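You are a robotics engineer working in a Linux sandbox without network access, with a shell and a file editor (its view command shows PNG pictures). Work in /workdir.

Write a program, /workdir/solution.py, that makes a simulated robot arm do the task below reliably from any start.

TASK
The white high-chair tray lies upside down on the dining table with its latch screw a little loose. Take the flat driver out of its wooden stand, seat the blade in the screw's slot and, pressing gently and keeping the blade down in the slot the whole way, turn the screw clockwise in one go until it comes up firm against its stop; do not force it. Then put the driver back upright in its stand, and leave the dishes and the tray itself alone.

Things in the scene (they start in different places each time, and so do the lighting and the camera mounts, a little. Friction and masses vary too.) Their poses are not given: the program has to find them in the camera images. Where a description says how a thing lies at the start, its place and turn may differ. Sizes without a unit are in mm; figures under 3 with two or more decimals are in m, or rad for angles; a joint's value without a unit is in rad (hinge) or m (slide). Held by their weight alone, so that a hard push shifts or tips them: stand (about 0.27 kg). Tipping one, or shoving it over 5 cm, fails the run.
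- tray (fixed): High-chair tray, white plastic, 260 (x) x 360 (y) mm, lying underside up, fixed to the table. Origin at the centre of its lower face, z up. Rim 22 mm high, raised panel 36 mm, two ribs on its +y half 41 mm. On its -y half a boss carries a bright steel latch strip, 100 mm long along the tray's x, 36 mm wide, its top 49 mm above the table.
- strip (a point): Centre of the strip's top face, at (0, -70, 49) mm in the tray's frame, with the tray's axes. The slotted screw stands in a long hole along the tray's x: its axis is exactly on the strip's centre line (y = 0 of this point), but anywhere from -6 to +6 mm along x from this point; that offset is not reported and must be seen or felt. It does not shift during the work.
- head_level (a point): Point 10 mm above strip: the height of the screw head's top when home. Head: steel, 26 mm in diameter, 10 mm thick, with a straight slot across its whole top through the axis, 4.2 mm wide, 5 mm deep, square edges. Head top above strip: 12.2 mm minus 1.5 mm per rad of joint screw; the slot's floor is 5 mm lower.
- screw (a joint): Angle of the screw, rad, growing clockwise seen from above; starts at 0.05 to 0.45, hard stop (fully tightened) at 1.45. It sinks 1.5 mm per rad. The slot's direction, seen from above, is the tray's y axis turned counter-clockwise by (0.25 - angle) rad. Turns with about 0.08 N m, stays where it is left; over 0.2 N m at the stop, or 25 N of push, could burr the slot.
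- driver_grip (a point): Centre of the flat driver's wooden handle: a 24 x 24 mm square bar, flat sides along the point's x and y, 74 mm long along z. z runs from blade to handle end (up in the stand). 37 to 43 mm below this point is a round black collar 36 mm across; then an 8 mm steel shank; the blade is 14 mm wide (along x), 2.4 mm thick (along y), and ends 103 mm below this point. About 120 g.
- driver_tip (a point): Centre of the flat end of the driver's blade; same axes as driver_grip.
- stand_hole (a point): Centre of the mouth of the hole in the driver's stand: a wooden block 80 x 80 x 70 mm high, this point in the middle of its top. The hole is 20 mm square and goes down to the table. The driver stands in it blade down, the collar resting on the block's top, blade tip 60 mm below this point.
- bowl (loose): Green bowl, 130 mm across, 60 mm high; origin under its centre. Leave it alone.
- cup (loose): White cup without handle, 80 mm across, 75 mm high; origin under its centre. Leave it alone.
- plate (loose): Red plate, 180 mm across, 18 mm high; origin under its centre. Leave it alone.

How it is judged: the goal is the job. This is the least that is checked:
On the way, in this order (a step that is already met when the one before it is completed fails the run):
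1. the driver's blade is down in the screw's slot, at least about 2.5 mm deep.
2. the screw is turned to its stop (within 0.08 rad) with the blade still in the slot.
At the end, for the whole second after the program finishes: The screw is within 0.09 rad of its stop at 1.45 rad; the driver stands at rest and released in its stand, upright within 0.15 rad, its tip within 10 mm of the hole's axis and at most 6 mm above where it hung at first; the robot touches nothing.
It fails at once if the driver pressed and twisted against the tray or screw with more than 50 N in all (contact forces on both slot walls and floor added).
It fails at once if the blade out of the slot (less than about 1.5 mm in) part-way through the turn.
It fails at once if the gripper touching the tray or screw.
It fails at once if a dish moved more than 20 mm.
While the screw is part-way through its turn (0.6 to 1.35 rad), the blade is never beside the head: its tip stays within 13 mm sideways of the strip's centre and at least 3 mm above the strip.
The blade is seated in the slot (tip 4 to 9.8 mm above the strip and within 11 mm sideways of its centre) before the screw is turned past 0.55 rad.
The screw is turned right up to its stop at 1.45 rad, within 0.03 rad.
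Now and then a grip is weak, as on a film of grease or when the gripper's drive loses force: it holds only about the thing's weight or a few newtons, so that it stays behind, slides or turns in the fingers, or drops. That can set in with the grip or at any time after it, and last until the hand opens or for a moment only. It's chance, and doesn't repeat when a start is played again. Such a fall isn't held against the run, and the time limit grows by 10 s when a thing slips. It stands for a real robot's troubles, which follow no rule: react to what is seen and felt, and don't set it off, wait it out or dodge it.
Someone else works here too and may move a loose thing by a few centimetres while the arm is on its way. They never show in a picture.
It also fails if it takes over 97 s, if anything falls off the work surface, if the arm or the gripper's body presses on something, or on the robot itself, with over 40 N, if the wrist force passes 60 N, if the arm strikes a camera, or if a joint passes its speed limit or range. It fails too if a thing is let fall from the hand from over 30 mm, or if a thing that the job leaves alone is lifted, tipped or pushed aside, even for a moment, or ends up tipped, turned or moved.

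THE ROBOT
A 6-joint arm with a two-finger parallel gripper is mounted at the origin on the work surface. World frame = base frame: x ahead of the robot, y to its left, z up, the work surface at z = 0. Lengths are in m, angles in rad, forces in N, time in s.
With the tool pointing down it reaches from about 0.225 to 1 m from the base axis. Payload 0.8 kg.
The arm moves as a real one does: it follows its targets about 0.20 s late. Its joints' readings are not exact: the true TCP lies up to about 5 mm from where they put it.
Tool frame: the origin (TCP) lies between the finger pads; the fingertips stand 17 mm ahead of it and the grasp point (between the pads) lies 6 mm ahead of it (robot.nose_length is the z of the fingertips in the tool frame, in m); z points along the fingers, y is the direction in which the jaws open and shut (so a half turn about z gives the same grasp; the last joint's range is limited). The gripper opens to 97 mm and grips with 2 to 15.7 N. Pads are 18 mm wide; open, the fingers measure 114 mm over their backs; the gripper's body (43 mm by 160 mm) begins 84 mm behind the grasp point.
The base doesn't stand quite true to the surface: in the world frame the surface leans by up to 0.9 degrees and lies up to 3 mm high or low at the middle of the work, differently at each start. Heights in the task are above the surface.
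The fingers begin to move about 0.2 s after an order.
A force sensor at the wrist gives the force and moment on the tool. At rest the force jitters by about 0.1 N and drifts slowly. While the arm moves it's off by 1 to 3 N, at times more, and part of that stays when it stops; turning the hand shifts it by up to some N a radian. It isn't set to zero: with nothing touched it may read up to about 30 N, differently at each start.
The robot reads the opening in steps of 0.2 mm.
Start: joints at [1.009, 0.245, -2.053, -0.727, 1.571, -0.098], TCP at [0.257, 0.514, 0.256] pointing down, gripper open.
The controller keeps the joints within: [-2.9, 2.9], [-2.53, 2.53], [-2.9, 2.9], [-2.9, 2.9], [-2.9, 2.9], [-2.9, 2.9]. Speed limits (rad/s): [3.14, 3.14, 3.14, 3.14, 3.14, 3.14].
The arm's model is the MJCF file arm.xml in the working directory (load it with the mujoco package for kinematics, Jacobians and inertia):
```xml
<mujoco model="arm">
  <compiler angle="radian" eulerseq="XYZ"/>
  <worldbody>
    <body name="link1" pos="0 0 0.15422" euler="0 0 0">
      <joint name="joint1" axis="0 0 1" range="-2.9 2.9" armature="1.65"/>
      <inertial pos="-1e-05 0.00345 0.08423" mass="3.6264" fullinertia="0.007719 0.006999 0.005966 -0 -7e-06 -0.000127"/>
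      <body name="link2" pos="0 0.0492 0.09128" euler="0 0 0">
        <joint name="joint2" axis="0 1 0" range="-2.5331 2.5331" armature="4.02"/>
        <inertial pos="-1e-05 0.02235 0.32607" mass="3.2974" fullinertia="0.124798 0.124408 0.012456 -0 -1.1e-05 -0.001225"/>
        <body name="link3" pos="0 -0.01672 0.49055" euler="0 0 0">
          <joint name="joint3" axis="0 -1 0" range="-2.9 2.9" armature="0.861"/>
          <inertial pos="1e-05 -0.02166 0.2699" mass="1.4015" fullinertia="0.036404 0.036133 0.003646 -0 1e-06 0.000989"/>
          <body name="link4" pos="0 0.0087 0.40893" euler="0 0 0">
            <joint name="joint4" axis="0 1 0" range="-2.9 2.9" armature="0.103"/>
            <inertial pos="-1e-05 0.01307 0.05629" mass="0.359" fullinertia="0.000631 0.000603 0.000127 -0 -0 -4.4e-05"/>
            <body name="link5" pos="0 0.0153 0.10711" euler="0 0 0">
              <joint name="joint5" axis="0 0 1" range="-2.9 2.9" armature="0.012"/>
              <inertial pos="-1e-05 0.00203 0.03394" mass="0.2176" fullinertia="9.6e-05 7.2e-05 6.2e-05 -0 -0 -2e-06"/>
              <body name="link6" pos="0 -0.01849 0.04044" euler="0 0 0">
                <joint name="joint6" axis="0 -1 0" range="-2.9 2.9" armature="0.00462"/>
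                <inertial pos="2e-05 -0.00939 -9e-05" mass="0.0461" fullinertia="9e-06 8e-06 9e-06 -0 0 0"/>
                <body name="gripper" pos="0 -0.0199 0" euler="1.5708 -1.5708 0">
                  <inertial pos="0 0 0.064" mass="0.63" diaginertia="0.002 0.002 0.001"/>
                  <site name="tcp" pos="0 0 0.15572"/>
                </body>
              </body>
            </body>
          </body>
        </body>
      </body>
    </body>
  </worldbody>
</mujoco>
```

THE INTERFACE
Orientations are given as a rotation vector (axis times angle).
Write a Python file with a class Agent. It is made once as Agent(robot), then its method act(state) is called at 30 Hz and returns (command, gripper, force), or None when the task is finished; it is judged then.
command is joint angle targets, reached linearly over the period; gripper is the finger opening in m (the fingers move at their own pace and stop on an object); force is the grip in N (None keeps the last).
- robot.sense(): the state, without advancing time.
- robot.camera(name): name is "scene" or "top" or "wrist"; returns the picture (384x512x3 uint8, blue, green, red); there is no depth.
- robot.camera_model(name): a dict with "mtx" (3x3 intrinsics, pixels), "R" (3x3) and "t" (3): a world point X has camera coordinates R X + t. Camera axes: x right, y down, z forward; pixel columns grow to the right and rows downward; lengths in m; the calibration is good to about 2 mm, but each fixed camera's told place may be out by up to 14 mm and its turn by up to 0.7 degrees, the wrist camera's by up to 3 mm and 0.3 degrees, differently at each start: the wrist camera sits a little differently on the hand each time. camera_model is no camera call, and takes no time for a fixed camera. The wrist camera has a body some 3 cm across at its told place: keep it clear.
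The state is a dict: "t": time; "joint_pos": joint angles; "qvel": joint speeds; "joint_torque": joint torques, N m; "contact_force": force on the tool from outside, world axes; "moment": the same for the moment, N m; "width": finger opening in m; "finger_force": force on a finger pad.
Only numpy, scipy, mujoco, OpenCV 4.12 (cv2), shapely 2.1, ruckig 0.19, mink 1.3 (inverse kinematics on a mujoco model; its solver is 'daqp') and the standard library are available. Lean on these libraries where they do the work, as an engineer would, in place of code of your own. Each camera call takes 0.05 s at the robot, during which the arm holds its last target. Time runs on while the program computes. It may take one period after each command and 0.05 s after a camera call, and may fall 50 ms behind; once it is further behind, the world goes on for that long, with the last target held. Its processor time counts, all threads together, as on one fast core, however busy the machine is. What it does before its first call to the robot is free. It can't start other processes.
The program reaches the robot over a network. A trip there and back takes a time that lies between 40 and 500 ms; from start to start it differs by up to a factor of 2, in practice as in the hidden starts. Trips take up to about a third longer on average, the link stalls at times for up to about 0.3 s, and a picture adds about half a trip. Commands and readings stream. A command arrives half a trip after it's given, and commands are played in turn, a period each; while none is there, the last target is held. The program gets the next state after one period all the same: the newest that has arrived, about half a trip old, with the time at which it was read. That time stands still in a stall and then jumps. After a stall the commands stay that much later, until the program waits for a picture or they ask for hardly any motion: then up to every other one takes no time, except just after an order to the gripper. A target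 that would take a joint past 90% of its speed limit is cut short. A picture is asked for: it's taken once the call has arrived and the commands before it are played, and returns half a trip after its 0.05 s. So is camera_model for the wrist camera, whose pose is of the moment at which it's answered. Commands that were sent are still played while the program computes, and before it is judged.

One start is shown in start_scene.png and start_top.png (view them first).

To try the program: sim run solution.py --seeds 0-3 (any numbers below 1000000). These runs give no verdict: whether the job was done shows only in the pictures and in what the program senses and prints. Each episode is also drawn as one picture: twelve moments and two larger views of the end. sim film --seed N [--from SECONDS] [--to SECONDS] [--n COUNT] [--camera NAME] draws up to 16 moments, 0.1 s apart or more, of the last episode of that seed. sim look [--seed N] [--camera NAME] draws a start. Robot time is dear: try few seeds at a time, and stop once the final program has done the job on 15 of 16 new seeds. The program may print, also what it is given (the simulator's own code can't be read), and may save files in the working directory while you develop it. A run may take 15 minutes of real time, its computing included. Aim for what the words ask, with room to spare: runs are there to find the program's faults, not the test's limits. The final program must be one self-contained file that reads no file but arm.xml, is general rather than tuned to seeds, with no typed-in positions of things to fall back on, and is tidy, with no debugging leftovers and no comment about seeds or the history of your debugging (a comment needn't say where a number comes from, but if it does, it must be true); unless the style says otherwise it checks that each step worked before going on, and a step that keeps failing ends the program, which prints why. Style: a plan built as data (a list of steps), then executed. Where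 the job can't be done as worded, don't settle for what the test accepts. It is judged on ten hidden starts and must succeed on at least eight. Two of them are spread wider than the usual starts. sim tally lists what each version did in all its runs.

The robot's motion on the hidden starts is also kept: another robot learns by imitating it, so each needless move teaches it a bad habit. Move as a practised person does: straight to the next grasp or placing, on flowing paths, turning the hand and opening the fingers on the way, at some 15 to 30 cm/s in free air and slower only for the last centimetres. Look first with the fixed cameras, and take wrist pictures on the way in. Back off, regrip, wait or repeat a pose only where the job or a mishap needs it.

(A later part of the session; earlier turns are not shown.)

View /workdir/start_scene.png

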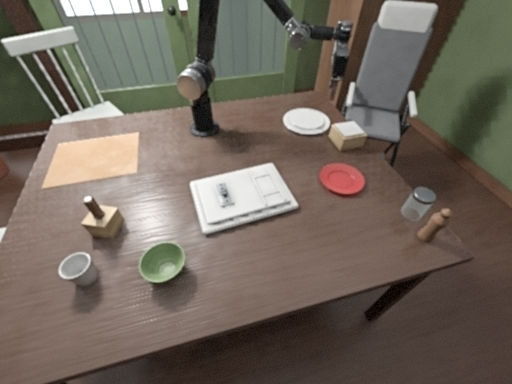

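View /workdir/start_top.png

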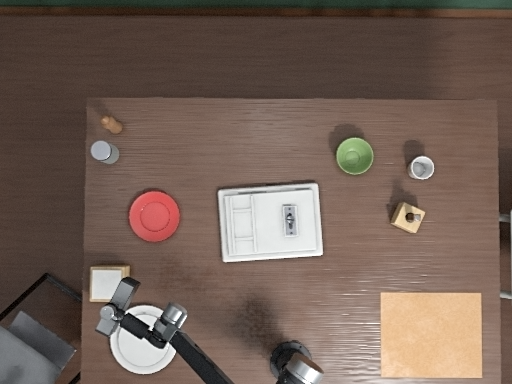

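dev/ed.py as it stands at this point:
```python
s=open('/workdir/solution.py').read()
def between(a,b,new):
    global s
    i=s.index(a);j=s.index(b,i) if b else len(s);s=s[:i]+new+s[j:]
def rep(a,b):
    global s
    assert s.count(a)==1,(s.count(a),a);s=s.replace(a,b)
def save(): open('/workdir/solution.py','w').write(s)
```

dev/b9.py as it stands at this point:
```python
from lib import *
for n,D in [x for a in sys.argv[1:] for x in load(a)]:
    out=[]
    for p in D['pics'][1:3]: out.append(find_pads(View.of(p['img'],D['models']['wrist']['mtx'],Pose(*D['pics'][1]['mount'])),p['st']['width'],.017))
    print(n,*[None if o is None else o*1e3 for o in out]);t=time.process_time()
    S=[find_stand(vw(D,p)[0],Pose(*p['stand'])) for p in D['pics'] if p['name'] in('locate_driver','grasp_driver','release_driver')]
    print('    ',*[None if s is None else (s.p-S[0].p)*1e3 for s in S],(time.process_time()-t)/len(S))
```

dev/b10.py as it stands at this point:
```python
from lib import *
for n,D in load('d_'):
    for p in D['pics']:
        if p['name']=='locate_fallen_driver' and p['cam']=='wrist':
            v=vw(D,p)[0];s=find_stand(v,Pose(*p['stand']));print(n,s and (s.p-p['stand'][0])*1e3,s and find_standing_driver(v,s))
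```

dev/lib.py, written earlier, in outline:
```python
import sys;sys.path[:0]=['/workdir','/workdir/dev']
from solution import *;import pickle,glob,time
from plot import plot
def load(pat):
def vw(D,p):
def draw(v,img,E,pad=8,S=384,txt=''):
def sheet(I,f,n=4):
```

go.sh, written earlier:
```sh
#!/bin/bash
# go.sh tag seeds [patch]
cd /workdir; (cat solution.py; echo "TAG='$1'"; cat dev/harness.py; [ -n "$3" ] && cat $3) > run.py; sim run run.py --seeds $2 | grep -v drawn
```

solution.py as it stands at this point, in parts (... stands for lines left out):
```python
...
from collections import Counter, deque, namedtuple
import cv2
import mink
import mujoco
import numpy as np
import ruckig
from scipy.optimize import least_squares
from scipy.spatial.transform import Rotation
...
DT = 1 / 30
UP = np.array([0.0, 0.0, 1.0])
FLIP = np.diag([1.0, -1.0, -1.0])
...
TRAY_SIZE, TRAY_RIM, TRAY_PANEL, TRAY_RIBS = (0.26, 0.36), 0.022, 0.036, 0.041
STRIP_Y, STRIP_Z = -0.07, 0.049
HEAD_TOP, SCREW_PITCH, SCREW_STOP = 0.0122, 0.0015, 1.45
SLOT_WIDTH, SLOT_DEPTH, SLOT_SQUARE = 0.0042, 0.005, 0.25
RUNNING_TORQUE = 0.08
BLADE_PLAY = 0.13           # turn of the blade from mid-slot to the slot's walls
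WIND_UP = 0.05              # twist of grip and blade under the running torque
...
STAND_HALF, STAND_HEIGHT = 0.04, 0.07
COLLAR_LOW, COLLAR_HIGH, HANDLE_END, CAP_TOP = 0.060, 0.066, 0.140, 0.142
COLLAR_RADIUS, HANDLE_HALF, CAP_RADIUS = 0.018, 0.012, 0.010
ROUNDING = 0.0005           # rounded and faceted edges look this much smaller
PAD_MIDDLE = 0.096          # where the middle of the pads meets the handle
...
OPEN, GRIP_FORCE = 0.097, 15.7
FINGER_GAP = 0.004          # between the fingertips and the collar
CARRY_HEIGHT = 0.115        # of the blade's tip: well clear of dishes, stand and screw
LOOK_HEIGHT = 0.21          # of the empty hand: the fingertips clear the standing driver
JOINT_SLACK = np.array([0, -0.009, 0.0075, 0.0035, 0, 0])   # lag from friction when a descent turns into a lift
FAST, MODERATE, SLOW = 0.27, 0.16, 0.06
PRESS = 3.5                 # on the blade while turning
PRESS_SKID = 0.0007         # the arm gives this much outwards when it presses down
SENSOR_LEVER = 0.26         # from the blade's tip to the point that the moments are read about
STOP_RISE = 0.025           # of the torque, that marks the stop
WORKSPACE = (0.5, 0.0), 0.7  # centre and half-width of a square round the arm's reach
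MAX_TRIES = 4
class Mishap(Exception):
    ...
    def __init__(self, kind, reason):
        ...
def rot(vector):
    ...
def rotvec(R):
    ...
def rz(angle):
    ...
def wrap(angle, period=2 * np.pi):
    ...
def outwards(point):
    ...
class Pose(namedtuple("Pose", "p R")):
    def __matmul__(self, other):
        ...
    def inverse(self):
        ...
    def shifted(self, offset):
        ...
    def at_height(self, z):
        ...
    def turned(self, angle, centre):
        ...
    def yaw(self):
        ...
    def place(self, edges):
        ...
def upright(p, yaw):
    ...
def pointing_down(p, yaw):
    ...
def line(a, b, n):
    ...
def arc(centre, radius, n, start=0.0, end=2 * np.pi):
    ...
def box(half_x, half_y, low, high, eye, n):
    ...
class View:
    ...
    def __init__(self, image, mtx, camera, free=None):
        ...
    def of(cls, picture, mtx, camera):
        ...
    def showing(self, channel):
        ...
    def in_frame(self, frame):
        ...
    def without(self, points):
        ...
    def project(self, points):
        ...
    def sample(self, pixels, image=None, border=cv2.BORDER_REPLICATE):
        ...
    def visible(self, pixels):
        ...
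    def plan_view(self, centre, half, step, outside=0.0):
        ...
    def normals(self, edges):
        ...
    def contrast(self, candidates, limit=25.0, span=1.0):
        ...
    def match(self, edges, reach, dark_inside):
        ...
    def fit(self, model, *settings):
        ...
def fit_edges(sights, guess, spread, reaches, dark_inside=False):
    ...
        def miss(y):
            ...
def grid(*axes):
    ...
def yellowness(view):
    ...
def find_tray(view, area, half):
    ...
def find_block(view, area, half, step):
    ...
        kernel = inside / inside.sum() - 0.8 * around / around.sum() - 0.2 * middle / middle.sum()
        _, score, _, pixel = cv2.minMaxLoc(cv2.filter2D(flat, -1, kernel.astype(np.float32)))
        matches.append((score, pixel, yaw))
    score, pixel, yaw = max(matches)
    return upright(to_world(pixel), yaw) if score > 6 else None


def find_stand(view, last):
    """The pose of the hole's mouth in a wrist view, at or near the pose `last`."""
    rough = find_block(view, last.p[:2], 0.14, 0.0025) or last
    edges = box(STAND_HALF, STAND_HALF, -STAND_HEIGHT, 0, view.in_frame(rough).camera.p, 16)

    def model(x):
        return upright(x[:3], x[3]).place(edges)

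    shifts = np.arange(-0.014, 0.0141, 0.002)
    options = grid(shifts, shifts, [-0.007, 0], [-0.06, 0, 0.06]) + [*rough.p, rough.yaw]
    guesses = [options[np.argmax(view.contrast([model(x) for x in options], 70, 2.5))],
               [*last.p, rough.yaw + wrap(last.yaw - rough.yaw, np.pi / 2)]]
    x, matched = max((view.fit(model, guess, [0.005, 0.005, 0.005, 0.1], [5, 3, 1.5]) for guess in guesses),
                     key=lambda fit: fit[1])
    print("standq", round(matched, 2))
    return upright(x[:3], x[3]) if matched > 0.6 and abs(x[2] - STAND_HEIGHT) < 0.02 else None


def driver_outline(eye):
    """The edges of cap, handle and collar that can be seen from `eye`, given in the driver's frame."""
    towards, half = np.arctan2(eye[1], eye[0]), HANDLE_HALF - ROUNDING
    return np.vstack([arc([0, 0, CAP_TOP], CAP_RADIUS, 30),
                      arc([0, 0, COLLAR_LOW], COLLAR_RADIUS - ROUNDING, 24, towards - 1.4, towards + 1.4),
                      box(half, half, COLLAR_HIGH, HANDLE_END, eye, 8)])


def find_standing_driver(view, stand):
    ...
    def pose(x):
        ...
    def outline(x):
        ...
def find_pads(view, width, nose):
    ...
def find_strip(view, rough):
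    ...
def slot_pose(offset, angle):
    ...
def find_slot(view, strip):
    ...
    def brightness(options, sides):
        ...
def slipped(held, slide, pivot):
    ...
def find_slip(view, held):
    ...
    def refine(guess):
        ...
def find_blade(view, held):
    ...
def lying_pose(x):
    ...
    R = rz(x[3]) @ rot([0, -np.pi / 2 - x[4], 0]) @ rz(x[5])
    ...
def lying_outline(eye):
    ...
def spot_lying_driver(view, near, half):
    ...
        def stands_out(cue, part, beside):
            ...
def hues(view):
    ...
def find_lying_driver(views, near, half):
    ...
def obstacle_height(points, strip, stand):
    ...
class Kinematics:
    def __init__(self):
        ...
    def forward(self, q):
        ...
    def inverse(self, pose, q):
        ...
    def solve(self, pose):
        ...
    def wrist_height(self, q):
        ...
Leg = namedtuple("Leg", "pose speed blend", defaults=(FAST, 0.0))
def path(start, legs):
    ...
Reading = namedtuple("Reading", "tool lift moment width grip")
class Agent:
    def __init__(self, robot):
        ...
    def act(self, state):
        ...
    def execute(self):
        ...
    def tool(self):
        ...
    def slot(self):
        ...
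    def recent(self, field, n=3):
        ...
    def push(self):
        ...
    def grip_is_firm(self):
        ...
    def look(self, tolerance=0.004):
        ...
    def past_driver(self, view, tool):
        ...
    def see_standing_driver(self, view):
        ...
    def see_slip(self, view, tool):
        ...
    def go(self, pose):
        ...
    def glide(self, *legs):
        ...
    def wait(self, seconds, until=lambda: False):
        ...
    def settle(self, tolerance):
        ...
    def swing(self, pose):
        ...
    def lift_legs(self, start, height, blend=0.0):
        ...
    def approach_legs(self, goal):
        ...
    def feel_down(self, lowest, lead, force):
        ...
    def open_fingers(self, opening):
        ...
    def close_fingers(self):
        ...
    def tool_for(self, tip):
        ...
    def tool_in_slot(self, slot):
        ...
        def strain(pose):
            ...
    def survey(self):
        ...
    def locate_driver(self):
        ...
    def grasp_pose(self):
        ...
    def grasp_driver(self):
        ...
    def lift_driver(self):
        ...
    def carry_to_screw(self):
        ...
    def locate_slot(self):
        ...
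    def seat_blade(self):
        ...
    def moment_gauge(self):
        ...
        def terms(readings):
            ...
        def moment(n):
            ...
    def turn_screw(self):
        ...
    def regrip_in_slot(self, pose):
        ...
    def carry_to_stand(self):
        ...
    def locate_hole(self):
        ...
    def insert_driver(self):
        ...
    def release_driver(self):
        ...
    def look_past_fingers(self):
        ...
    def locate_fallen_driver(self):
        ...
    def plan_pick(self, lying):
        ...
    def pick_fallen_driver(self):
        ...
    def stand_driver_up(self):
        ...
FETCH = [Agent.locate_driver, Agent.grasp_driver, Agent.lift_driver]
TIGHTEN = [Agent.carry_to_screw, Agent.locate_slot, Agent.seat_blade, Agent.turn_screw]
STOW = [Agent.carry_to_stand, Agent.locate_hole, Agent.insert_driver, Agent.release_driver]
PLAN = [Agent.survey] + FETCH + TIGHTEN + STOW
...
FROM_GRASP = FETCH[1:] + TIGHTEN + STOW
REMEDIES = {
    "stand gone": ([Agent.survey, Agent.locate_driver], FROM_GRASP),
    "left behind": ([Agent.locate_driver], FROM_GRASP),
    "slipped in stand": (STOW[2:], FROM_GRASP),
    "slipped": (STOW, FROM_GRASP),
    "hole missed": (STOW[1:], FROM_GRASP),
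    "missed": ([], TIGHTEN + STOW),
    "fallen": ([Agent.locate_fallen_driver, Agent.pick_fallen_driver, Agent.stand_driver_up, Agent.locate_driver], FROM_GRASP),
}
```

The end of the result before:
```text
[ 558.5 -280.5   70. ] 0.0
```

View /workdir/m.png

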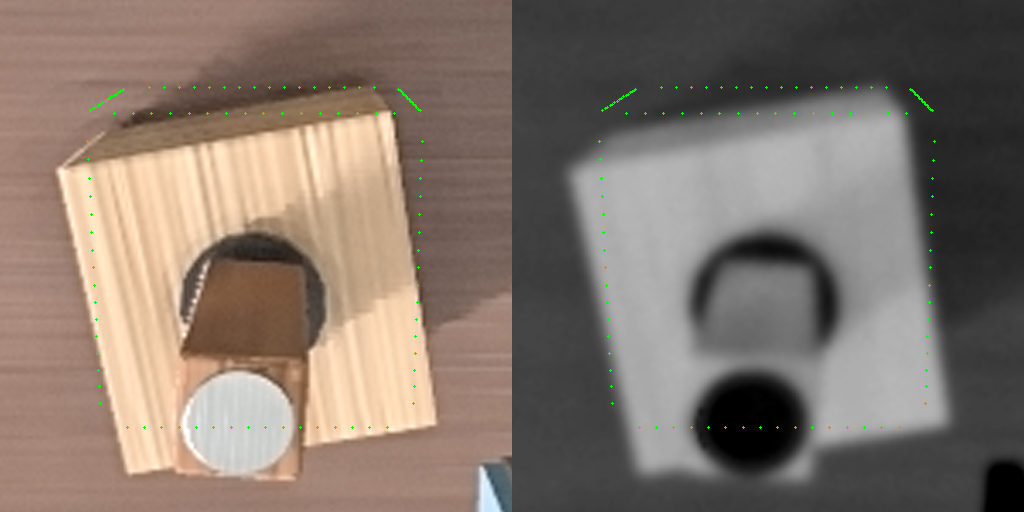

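```bash
cd /workdir; cat > dev/edit4.py <<'E'
from ed import *
between('def find_stand(','def driver_outline','''def find_stand(view, last):
    """The pose of the hole's mouth in a wrist view, at or near the pose `last`."""
    rough = find_block(view, last.p[:2], 0.14, 0.0025) or last
    wood, spread = yellowness(view), [0.005, 0.005, 0.005, 0.1]

    def model_near(x):
        edges = box(STAND_HALF, STAND_HALF, -STAND_HEIGHT, 0, view.in_frame(upright(x[:3], x[3])).camera.p, 16)
        return lambda x: upright(x[:3], x[3]).place(edges)

    shifts, guess = np.arange(-0.015, 0.0151, 0.003), [*rough.p, rough.yaw]
    options, model = grid(shifts, shifts, [-0.003], np.arange(-0.3, 0.31, 0.1)) + guess, model_near(guess)
    guess = options[np.argmax(wood.contrast([model(x) for x in options], 40, 4.0))]
    guess, _ = wood.fit(model_near(guess), guess, spread, [7, 4])
    x, matched = max((view.fit(model_near(x), x, spread, [4, 2, 1.5]) for x in (guess, [*last.p, last.yaw])),
                     key=lambda fit: fit[1])
    in_sight = view.visible(view.project(model_near(x)(x)[None, :, :3])).mean()
    print("standq", round(matched, 2), round(in_sight, 2))
    return upright(x[:3], x[3]) if matched > 0.55 and in_sight > 0.6 and abs(x[2] - STAND_HEIGHT) < 0.02 else None


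''')
save()
E
(cd dev; python edit4.py); python dev/b9.py a_ b_ d_ | grep -v pad | tr '\n' ' ' | sed 's/ \([abd]_\)/\n\1/g'|cut -d']' -f3-; python dev/b10.py | paste - -;  dev/go.sh e 9-13 dev/p1.py | grep -v -e standq -e padq
```

```text
 standq 0.75 1.0 standq 0.75 1.0 standq 0.88 1.0      [0. 0. 0.] [-0.15 -0.38 -0.6 ] [-1.02 -0.55  0.17] 0.1066241573333333
 standq 0.77 1.0 standq 0.65 1.0 standq 0.82 1.0      [0. 0. 0.] [-0.63  0.03 -0.64] [-2.02  0.43  0.96] 0.10612887466666672
 standq 0.81 1.0 standq 0.88 1.0 standq 0.84 1.0      [0. 0. 0.] [ 0.27 -0.01  0.06] [ 0.34 -0.07  0.93] 0.1037312113333333
 standq 0.79 1.0 standq 0.8 1.0 standq 0.81 1.0      [0. 0. 0.] [ 0.32 -0.02 -0.31] [-2.17  0.42  0.34] 0.09850345166666659
 standq 0.96 1.0 standq 0.9 1.0 standq 0.96 1.0      [0. 0. 0.] [ 0.67 -0.69 -0.02] [ 0.72 -0.96  0.85] 0.10183421800000003
 standq 0.96 1.0 standq 0.83 1.0 standq 0.93 1.0      [0. 0. 0.] [ 0.38  1.05 -0.3 ] [-0.21  0.99  0.52] 0.10299623633333328
 standq 0.89 1.0 standq 0.67 1.0 standq 0.82 1.0      [0. 0. 0.] [ 0.11  0.33 -0.48] [-0.13  0.51  0.37] 0.0997662466666666
 [ 0.2   0.45 -0.37] [-0.19  0.85  0.33] 0.10723138566666668
 standq 0.91 1.0 standq 0.89 1.0      [0. 0. 0.] [-0.01  0.85 -0.18] 0.10655383350000003
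 standq 0.92 1.0 standq 0.87 1.0      [0. 0. 0.] [-0.42  0.1  -0.19] 0.10317600599999999
 standq 0.93 1.0 standq 0.83 1.0      [0. 0. 0.] [-0.57 -0.06 -0.02] 0.10144511700000036
 standq 0.88 1.0 standq 0.75 1.0      [0. 0. 0.] [-0.65 -0.38  0.21] 0.11820633299999983
 standq 0.88 1.0 standq 0.87 1.0      [0. 0. 0.] [ 0.02 -0.1  -0.34] 0.09956651800000005 
standq 0.98 0.99	d_109226 [ 0.06 -1.31  0.24] None
standq 1.0 0.32	d_109226 None None
standq 0.95 0.8	d_113817 [-1.07  1.24  1.49] None
standq 1.0 0.02	d_113817 None None
standq 0.98 1.0	d_113940 [-0.42  0.29 -0.77] None
standq 0.94 0.97	d_113940 [-0.56 -0.5  -1.95] None
standq 0.87 1.0	d_77005 [-7.92  0.2  -1.26] None
standq 0.54 0.73	d_77005 None None
standq 0.71 1.0	d_98211 [-1.23  0.59 -0.47] None
standq 0.59 0.63	d_98211 [-1.28  2.25  1.56] None
seed 9: ran (66.19 s, 2.1 s of it while the program computed)
  peaks (forces smoothed over 0.04 s; joint_speed as a share of its limit): {'wrist_N': 10.73, 'joint_speed': 0.55}
  printed:
    pads [-0.0014  0.0013 -0.0029]
    stand [ 0.5603 -0.2723  0.0702] 0.197 driver [ 0.5597 -0.2724  0.0102] 0.543 [0.0151 0.0035]
    stand [ 0.5599 -0.2723  0.0699] 0.195 driver [ 0.5593 -0.2726  0.0099] 0.522 [0.0185 0.0013]
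    slip [-0.2  0.2  0.6] 0.94
    10.3 s, carry_to_screw: the driver has left the fingers
    lying 0.85 [ 705.4 -179.5   12.4 1522.5   77.9  922.1] 0.21
    lying 0.81 [ 696.2 -181.5   60.6 1440.7   61.9  446.3] 0.15
    lying 0.78 [ 701.2 -172.5   68.7 3308.2 -138.2   68.5] 0.39
    lying 0.7 [ 523.1 -232.3   26.2 3170.2  265.5  517.2] 0.41
    lying 1.03 [ 449.2 -239.4   14.6  -44.6 -309.9   75.4] 0.65
    lying 0.88 [ 457.4 -235.9   21.7  107.9   76.1   27.8] 0.64
    lying 0.8 [ 456.5 -235.5   19.3  108.9   79.6   33.9] 0.73
    stand [ 0.5594 -0.2715  0.069 ] 0.192 driver [ 0.5578 -0.2699  0.009 ] -0.564 [0.0077 0.0012]
    stand [ 0.5599 -0.2723  0.0699] 0.189 driver [ 0.5579 -0.271   0.0099] -0.67 [0.0105 0.005 ]
    slip [-1.3  7.3  0.2] 0.73
    slip [-0.7 11.4  0.3] 0.92
    blade [0.9, 20.0] [-0.9   0.64] 1.0
    strip [ 0.5649 -0.0812  0.0472] 0.165 screw [0.0025 0.4138]
    second None
    depth 4.47 52.4333
    stop 0.012 0.084 56.3333 [ 0.0404  0.2025 -1.7415]
    slip [  0.5 -21.3  -0.7] 0.7
    hole [ 0.5599 -0.2714  0.0689] 0.192
    stand [ 0.5603 -0.2715  0.0706] 0.191 driver [ 0.5594 -0.271   0.0106] -0.719 [0.0131 0.0033]
    The screw is tight and the driver is back in its stand.
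    /workdir/data/e_113940.pkl
seed 10: ran (67.62 s, 1.48 s of it while the program computed)
  peaks (forces smoothed over 0.04 s; joint_speed as a share of its limit): {'wrist_N': 4.04, 'joint_speed': 0.54}
  printed:
    pads [-0.0028 -0.0017 -0.0021]
    stand [ 0.4598 -0.3582  0.0671] -0.099 driver [ 0.4594 -0.3576  0.0072] 0.151 [ 0.0165 -0.0161]
    stand [ 0.4591 -0.3585  0.0668] -0.094 driver [ 0.4592 -0.3578  0.0069] 0.15 [ 0.0155 -0.0185]
    slip [-0.3 -0.3  0.5] 0.73
    10.9 s, carry_to_screw: the driver has left the fingers
    lying 1.13 [ 515.3 -264.    14.6 3804.3   76.9   25.9] 0.71
    lying 1.08 [ 515.5 -264.5   18.4 3804.9  100.8   48.4] 0.67
    lying 1.32 [ 516.5 -264.5   15.2 3803.1   93.7   50.7] 0.77
    stand [ 0.4592 -0.3573  0.0663] -0.085 driver [ 0.4587 -0.356   0.0063] -0.839 [ 0.014  -0.0128]
    stand [ 0.4603 -0.3573  0.066 ] -0.1 driver [ 0.459  -0.3566  0.0061] -0.884 [ 0.0143 -0.0168]
    slip [-0.4  0.3  0.2] 1.0
    slip [-0.4  1.   0.3] 0.84
    blade [2.4, 20.0] [ 0.11 -0.13] 1.0
    strip [ 0.559  -0.0133  0.0464] -0.206 screw [0.0002 0.0903]
    second None
    depth 5.61 51.8583
    stop 0.041 0.092 56.95 [ 0.3907  0.1231 -2.5928]
    slip [-2.6 20.   0.6] 0.81
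    hole [ 0.4602 -0.3574  0.0663] -0.099
    stand [ 0.4605 -0.3576  0.0674] -0.103 driver [ 0.4606 -0.3573  0.0074] -0.915 [ 0.0077 -0.0127]
    The screw is tight and the driver is back in its stand.
    /workdir/data/e_77005.pkl
seed 11: ran (78.33 s, 1.88 s of it while the program computed)
  peaks (forces smoothed over 0.04 s; joint_speed as a share of its limit): {'wrist_N': 7.62, 'joint_speed': 0.53}
  printed:
    pads [-0.0036  0.0011 -0.0011]
    stand [ 0.4014 -0.4455  0.0655] 0.23 driver [ 0.4014 -0.4454  0.0055] 0.001 [-0.0006 -0.0005]
    stand [ 0.4015 -0.4447  0.0654] 0.227 driver [ 0.4008 -0.4449  0.0054] 0.004 [0.0034 0.0011]
    slip [-0.1  0.7 -0.1] 0.89
    10.7 s, carry_to_screw: the driver has left the fingers
    lying 1.17 [ 428.7 -253.6    5.3 4846.6  -72.8  185.4] 0.77
    lying 1.34 [ 432.  -255.4   16.5 4859.8   62.2   16.3] 0.69
    lying 1.26 [ 432.  -255.    13.3 4858.   107.5   16.5] 0.73
    stand [ 0.4004 -0.4455  0.0648] 0.226 driver [ 0.3984 -0.4449  0.0048] -0.504 [-0.002   0.0013]
    stand [ 0.4014 -0.4447  0.0653] 0.229 driver [ 0.399  -0.4443  0.0053] -0.549 [ 0.0011 -0.0023]
    41.1 s, lift_driver: the driver has left the fingers
    stand [ 0.4006 -0.4439  0.0658] 0.227 driver [ 0.397  -0.4459  0.0058] -0.5 [ 0.0047 -0.0034]
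    stand [ 0.401  -0.4449  0.0654] 0.228 driver [ 0.3977 -0.447   0.0054] -0.677 [-0.0004 -0.0012]
    slip [ 0.1 -1.6  0. ] 0.88
    slip [-0.  11.9  0.1] 0.81
    blade [20.0, 4.9] [0.21 0.08] 0.93
    strip [ 0.53   -0.0331  0.0611] -0.296 screw [-0.0017  0.4033]
    second None
    depth 11.35 56.425
    56.4 s, seat_blade: the blade stopped 11.4 mm into the slot
    slip [-0.4 14.1  0.1] 0.81
    57.8 s, locate_slot: the strip is not seen
    slip [-0.4 13.9  0.1] 0.83
    blade [20.0, 5.0] [-0.    0.02] 0.93
    strip [ 0.5311 -0.0375  0.0434] -0.281 screw [-0.0043  0.4252]
    second (array([ 0.4814, -0.4562,  0.5572]), np.float64(-0.002))
    depth 4.51 63.6
    stop 0.022 0.086 67.8417 [-1.496   0.8782 -1.7039]
    slip [-0.2  3.1 -0.1] 0.81
    hole [ 0.4009 -0.4451  0.0656] 0.228
    stand [ 0.4009 -0.4445  0.066 ] 0.232 driver [ 0.4005 -0.445   0.006 ] -0.666 [ 0.0008 -0.0028]
    The screw is tight and the driver is back in its stand.
    /workdir/data/e_109226.pkl
seed 12: ran (70.51 s, 1.52 s of it while the program computed)
  peaks (forces smoothed over 0.04 s; joint_speed as a share of its limit): {'wrist_N': 7.62, 'joint_speed': 0.55}
  printed:
    pads [-0.0005 -0.0003 -0.0041]
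    stand [ 0.5532 -0.2798  0.0737] 0.173 driver [ 0.553  -0.2796  0.0137] -0.099 [ 0.0005 -0.0024]
    stand [ 0.5533 -0.2801  0.0735] 0.17 driver [ 0.5529 -0.2799  0.0135] -0.084 [ 0.0021 -0.0049]
    slip [-0.4  4.7  0.9] 0.88
    10.5 s, carry_to_screw: the driver has left the fingers
    lying 1.13 [ 557.  -112.8   27.9 5098.2   37.8   39.4] 0.83
    lying 1.34 [ 556.9 -113.7   22.  5099.7   79.9   24.3] 0.75
    lying 1.17 [ 556.8 -113.1   17.5 5100.4  106.6    8.9] 0.77
    stand [ 0.5528 -0.2789  0.0736] 0.173 driver [ 0.5501 -0.2778  0.0136] -0.599 [ 0.0016 -0.0007]
    stand [ 0.5531 -0.28    0.0731] 0.173 driver [ 0.5504 -0.2791  0.0131] -0.619 [-0.0033 -0.0029]
    slip [-0.7  4.9  0.4] 0.83
    slip [-0.7  6.5  0.5] 0.83
    blade [20.0, 8.6] [-0.55  0.05] 1.0
    strip [0.4751 0.1588 0.0486] -0.191 screw [-0.0018  0.1431]
    second (array([-0.5932,  0.621 ,  0.2552]), np.float64(-0.001))
    depth -0.22 48.775
    48.8 s, seat_blade: the blade stopped -0.2 mm into the slot
    slip [0.5 0.2 0.3] 0.83
    blade [20.0, 8.8] [0.01 0.  ] 1.0
    strip [0.4752 0.1583 0.0484] -0.192 screw [-0.0018  0.1587]
    second (array([-0.0108,  0.3892, -0.1621]), np.float64(0.001))
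    depth 4.93 55.25
    stop 0.021 0.084 59.8167 [-1.2522  0.1633 -2.0567]
    slip [0.2 0.  0.7] 0.77
    hole [ 0.553  -0.2798  0.0736] 0.172
    stand [ 0.5534 -0.2795  0.0744] 0.173 driver [ 0.5538 -0.28    0.0144] -0.636 [-0.0049 -0.0011]
    The screw is tight and the driver is back in its stand.
    /workdir/data/e_98211.pkl
seed 13: ran (63.54 s, 1.57 s of it while the program computed)
  peaks (forces smoothed over 0.04 s; joint_speed as a share of its limit): {'wrist_N': 4.46, 'joint_speed': 0.55}
  printed:
    pads [-0.0012  0.0017 -0.004 ]
    stand [ 0.5227 -0.3056  0.0686] 0.517 driver [ 0.5216 -0.3057  0.0087] 0.456 [ 0.0175 -0.0046]
    stand [ 0.5223 -0.3055  0.0685] 0.515 driver [ 0.5211 -0.3055  0.0085] 0.456 [ 0.0182 -0.0078]
    slip [-0.4  4.5  0.6] 0.84
    10.5 s, locate_slot: the driver has left the fingers
    lying 1.36 [ 629.9 -132.6   46.1 4589.    44.6  149.2] 0.72
    lying 1.49 [ 629.3 -132.2   47.6 4572.7   35.3  112.4] 0.62
    lying 1.5 [ 630.2 -130.8   43.7 4564.6   15.8   -5.4] 0.71
    stand [ 0.5213 -0.3057  0.0678] 0.515 driver [ 0.5198 -0.3063  0.0079] -0.223 [ 0.0126 -0.0075]
    stand [ 0.5217 -0.3053  0.068 ] 0.511 driver [ 0.5199 -0.3059  0.008 ] -0.252 [ 0.0145 -0.0116]
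    slip [-0.1 -2.   0.3] 0.78
    slip [0.3 2.2 0.1] 0.92
    blade [20.0, 10.9] [-0.04  0.29] 1.0
    strip [ 0.6288 -0.0221  0.0471] -0.14 screw [-0.0049  0.4251]
    second None
    depth 5.04 49.1333
    stop 0.037 0.086 53.5333 [-0.4611 -0.6404 -1.9764]
    slip [ 0.1 -7.5 -0.2] 0.8
    hole [ 0.5216 -0.3048  0.0674] 0.511
    stand [ 0.522  -0.3049  0.069 ] 0.512 driver [ 0.5234 -0.3052  0.0091] -0.263 [ 0.0119 -0.0079]
    The screw is tight and the driver is back in its stand.
    /workdir/data/e_113817.pkl
5 run
```

```bash
cd /workdir; cat > dev/b12.py <<'E'
from lib import *
import solution
I=[]
for n,D in [x for a in sys.argv[1:] for x in load(a)]:
    for p in D['pics']:
        if p['name'] not in('locate_slot','seat_blade'): continue
        tool=K.forward(p['st']['joint_pos']);v=View.of(p['img'],D['models']['wrist']['mtx'],tool@Pose(*p['mount']))
        a=Agent.__new__(Agent);a.held=Pose(*p['held']);a.robot=type('R',(),{'nose_length':.017});m=a.past_driver(v,tool)
        s=find_strip(m,Pose(*p['strip']));print(n,p['name'],p['strip'][0]*1e3,s and s.p*1e3)
        E=np.vstack([arc([0.042, 0, 0], 0.004, 16), arc([-0.042, 0, 0], 0.004, 16),arc([0.023, 0, 0], 0.006, 12, -np.pi / 2, np.pi / 2),arc([-0.023, 0, 0], 0.006, 12, np.pi / 2, 3 * np.pi / 2)])
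        im=p['img'].copy();im[...,0][m.free<.5]//=2
        I.append(draw(v,im,(s or Pose(*p['strip'])).place(E),20,txt=n+p['name']+str(s is not None)))
sheet(I,'m.png')
E
python dev/b12.py e_
```

View /workdir/m.png

```text
e_109226 locate_slot [513.14 -36.27  49.  ] [529.96 -33.12  61.13]
e_109226 seat_blade [529.88 -33.1   61.13] None
e_109226 locate_slot [529.88 -33.1   61.13] None
e_109226 locate_slot [529.88 -33.1   61.13] [531.08 -37.47  43.35]
e_109226 seat_blade [531.06 -37.46  43.35] [530.86 -36.82  42.8 ]
e_113817 locate_slot [647.07 -10.99  49.  ] [628.82 -22.08  47.06]
e_113817 seat_blade [628.54 -22.04  47.06] None
e_113940 locate_slot [566.07 -81.75  48.19] [564.86 -81.21  47.24]
e_113940 seat_blade [565.48 -81.1   47.24] None
e_77005 locate_slot [556.01  -6.3   49.  ] [558.98 -13.3   46.44]
e_77005 seat_blade [559.11 -13.33  46.44] None
e_98211 locate_slot [482.33 175.15  49.  ] [475.12 158.8   48.55]
e_98211 seat_blade [475.08 158.81  48.55] [475.65 158.17  48.3 ]
e_98211 locate_slot [475.65 158.17  48.3 ] [475.21 158.28  48.4 ]
e_98211 seat_blade [475.21 158.28  48.4 ] [475.6  158.23  48.56]
```

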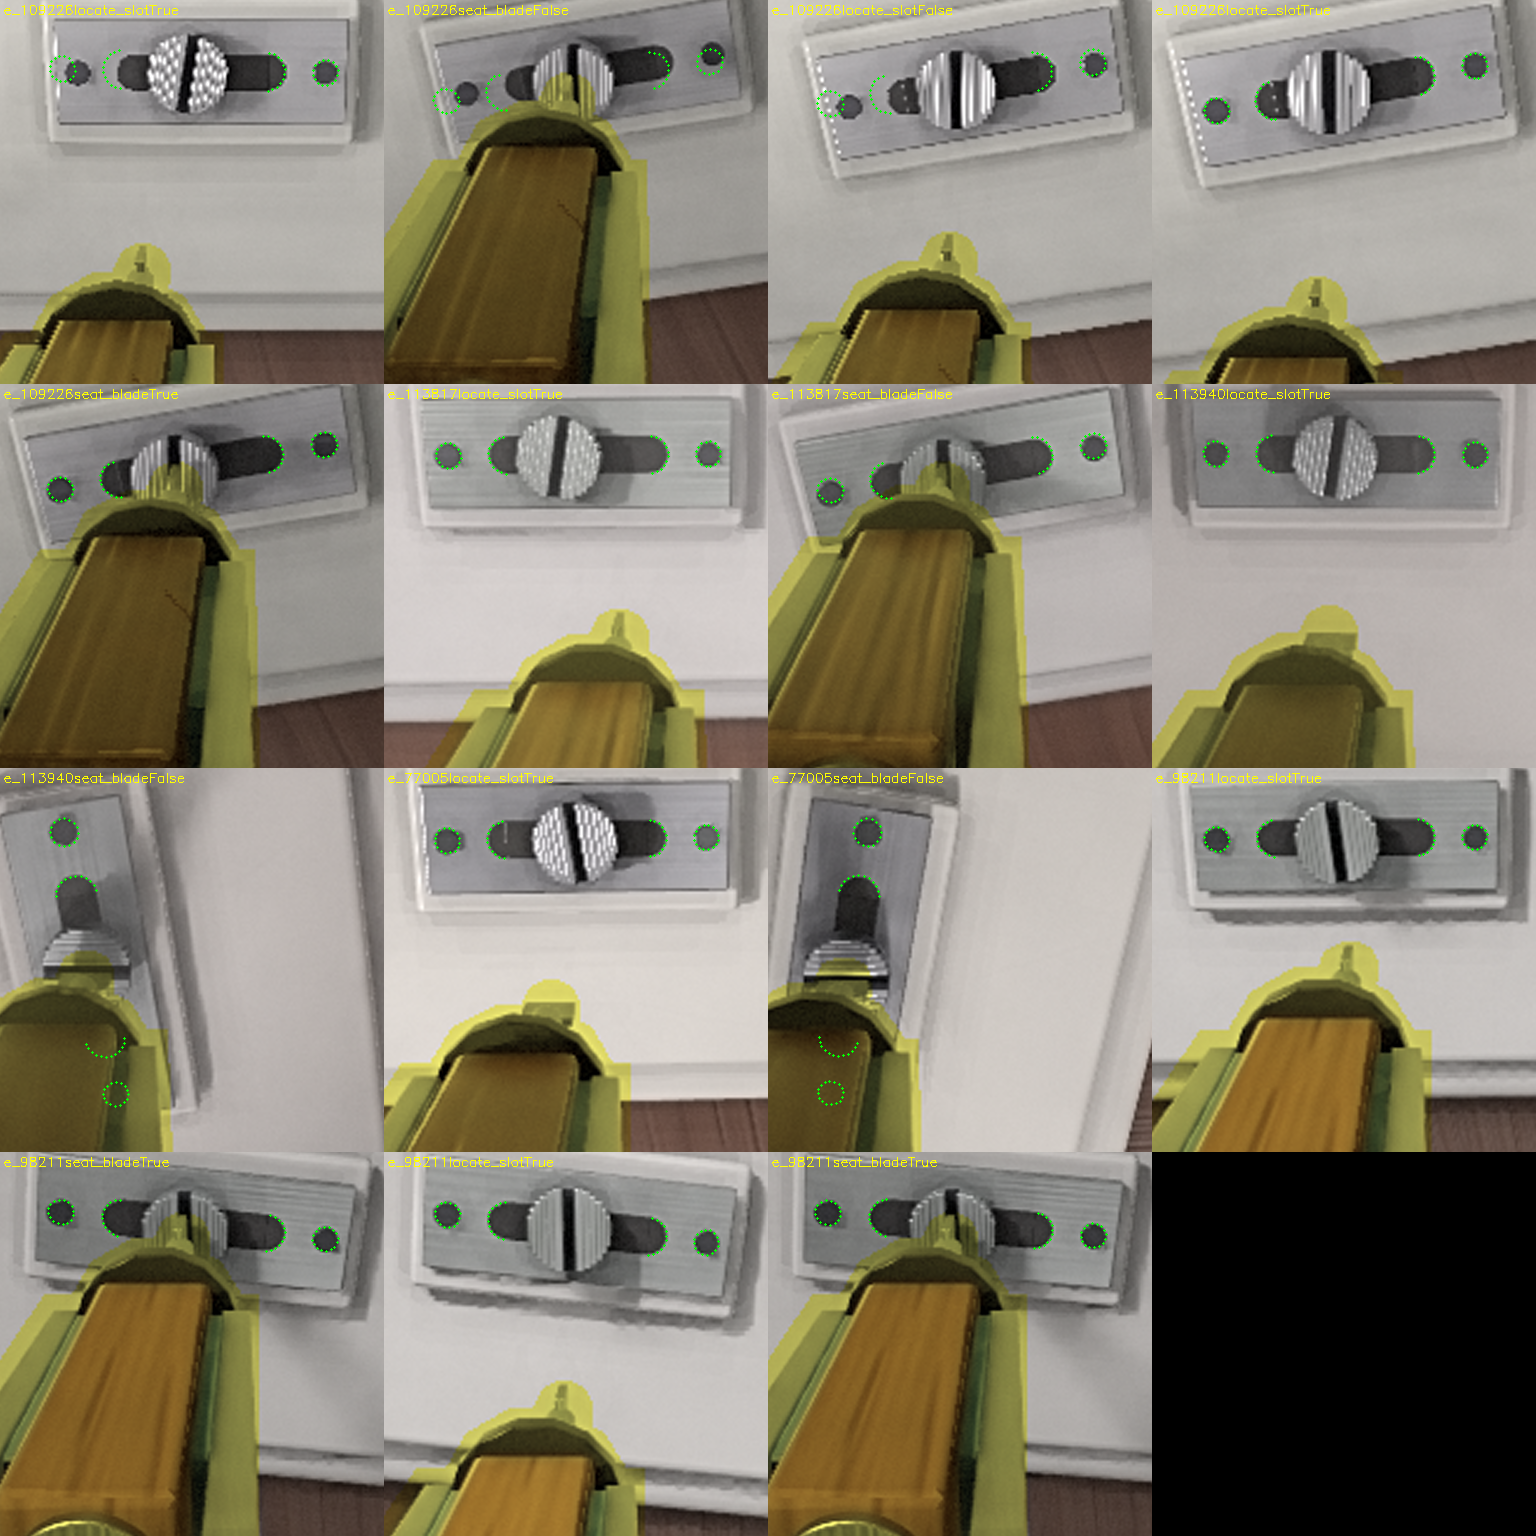

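```bash
cd /workdir; cat > dev/b13.py <<'E'
from lib import *
I=[]
for n,D in [x for a in sys.argv[1:] for x in load(a)]:
    P=D['pics']
    for i,p in enumerate(P):
        if p['name']!='seat_blade': continue
        tool=K.forward(p['st']['joint_pos']);v=View.of(p['img'],D['models']['wrist']['mtx'],tool@Pose(*p['mount']));held=Pose(*p['held'])
        E=(tool@held).place(np.vstack([line([0,-.0012,0],[.007,-.0012,0],4),line([.007,.0012,0],[.007,.0012,.013],4),line([.013,-.001,0],[.013,.001,0],2)]))
        I.append(draw(v,p['img'],E,10,txt=n))
        L=[l for l in D['log'] if p['st']['t']<l[0]['t']<p['st']['t']+5 and l[2]=='seat_blade'];c0=K.forward(p['q'])@held
        print(n,'at pic',((tool@held).p-c0.p)@tool.R*1e3,'cmd',((K.forward(L[0][1])@held).p-c0.p)@tool.R*1e3, 'radial.y',round(outwards(tool.p)@tool.R[:,1],2))
        c=K.forward(L[0][1])@held;E=np.array([((K.forward(l[0]['joint_pos'])@held).p-c.p)@tool.R for l in L])[::6];print('  y',E[:,1]*1e3,'\n  z',E[:,2]*1e3)
sheet(I,'m.png',5)
E
python dev/b13.py e_ b_
```

View /workdir/m.png

```text
e_109226 at pic [ 0.06  0.23 -0.18] cmd [-0.   -0.    0.25] radial.y 0.93
  y [ 0.19  0.06  0.04 -0.05  0.02 -0.01  0.   -0.01  0.   -0.04  0.04  0.01  0.   -0.01 -0.01  0.01 -0.01  0.03 -0.   -0.01 -0.01 -0.02 -0.01 -0.01 -0.01] 
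  z [-0.4  -0.3   0.66  1.72  2.49  3.54  4.42  5.34  6.25  6.96  7.15  7.7   8.05  8.5   8.89  8.93  9.56  9.78 10.3  10.69 11.14 11.56 11.99 12.42 12.83]
e_109226 at pic [-0.04  0.28 -0.17] cmd [ 0.49 -1.26 -0.  ] radial.y 0.93
  y [ 1.49  1.09 -0.17 -0.1   0.26 -0.01  0.07 -0.03 -0.01 -0.03 -0.03 -0.01 -0.02 -0.01  0.13] 
  z [-0.15  0.05  0.58  0.55  1.1   2.37  2.98  4.17  4.93  5.91  6.79  7.56  7.8   8.3   8.54]
e_113817 at pic [-0.15  0.38 -0.32] cmd [-0.   -0.    0.23] radial.y 0.96
  y [ 0.32  0.23  0.11 -0.11 -0.04 -0.12 -0.05 -0.07 -0.07 -0.1  -0.06 -0.05 -0.1   0.13] 
  z [-0.52 -0.46  0.58  1.63  2.32  3.43  4.19  5.23  6.1   6.93  7.13  7.6   8.04  8.23]
e_113940 at pic [ 0.26  0.14 -0.21] cmd [-0.   -0.    0.24] radial.y 0.14
  y [ 0.13  0.09  0.02 -0.03 -0.04 -0.02 -0.02 -0.04 -0.04 -0.04 -0.02 -0.01] 
  z [-0.45 -0.28  0.62  1.72  2.52  3.62  4.49  5.4   6.37  6.95  7.27  7.65]
e_77005 at pic [ 0.18  0.09 -0.21] cmd [-0.   -0.    0.24] radial.y -0.02
  y [ 0.07  0.06  0.07  0.05  0.04  0.04  0.06  0.05  0.05  0.06  0.05  0.04  0.05  0.06  0.07  0.05 -0.04] 
  z [-0.43 -0.38  0.21  1.6   1.92  3.08  3.76  4.56  5.49  6.16  6.92  7.05  7.46  7.89  8.16  8.62  8.8 ]
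e_98211 at pic [-0.03  0.34 -0.32] cmd [-0.59  0.62  0.  ] radial.y 0.92
  y [-0.33 -0.49 -0.57 -0.56 -0.58 -0.57 -0.57 -0.56 -0.58 -0.48 -0.31 -0.41 -0.    0.54  0.97  1.32  0.18] 
  z [ -0.27  -0.08   0.13   0.16   0.16   0.16   0.16   0.16   0.17   0.15   0.17   0.56   1.92   2.2    2.94   3.39 -36.02]
e_98211 at pic [-0.03  0.27 -0.19] cmd [-0.01 -0.41  0.  ] radial.y 0.91
  y [ 0.68  0.53  0.07  0.15 -0.15 -0.05 -0.05  0.06  0.05  0.06  0.05  0.04  0.04  0.01  0.02  0.11] 
  z [-0.17 -0.06  0.19  0.24  1.92  2.3   3.34  4.13  4.95  5.85  6.62  7.01  7.28  7.73  8.02  8.26]
b_101378 at pic [-0.13  0.28 -0.33] cmd [-0.59 -0.07  0.  ] radial.y 0.99
  y [ 0.33  0.17 -0.02  0.07 -0.18  0.   -0.12 -0.06 -0.05 -0.11 -0.03 -0.06 -0.07  0.05] 
  z [-0.31 -0.15 -0.05  0.58  1.95  2.48  3.7   4.45  5.26  6.21  6.37  6.91  7.29  7.58]
b_59953 at pic [-0.2   0.16 -0.25] cmd [-0.72 -0.11  0.  ] radial.y 1.0
  y [ 0.26  0.18  0.1   0.06  0.06  0.05  0.04  0.05  0.04  0.05  0.05  0.02  0.4  -0.3   0.07  0.02 -0.18  0.07  0.27 -0.26 -0.08  0.11  0.29] 
  z [-0.22 -0.11 -0.06 -0.    0.01 -0.   -0.   -0.    0.01 -0.01 -0.01  0.01  0.65  2.08  2.43  3.66  4.25  4.63  5.68  6.47  6.6   7.13  7.28]
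b_65304 at pic [ 0.    0.15 -0.12] cmd [-0.45 -0.13  0.  ] radial.y 0.98
  y [ 0.27  0.19 -0.02 -0.06 -0.14 -0.01 -0.11 -0.06 -0.08 -0.09 -0.09 -0.07 -0.07 -0.11 -0.05 -0.06  0.25] 
  z [-0.12 -0.04  0.1   1.24  2.13  2.7   3.86  4.43  5.39  6.2   6.85  7.05  7.43  7.87  8.14  8.42  8.57]
b_87746 at pic [-0.03  0.24 -0.28] cmd [-0.77 -0.24  0.  ] radial.y 0.94
  y [ 0.44  0.33 -0.26 -0.29 -0.32 -0.3  -0.32 -0.31 -0.31 -0.31 -0.32 -0.3   0.23  0.37  0.1   0.05  0.25  0.06 -0.11  0.16  0.29 -0.27 -0.03] 
  z [-0.23 -0.1   0.31  0.35  0.35  0.34  0.37  0.34  0.36  0.37  0.34  0.34  0.05  0.25  1.82  2.32  3.06  4.14  4.89  5.57  6.37  6.92  7.06]
```

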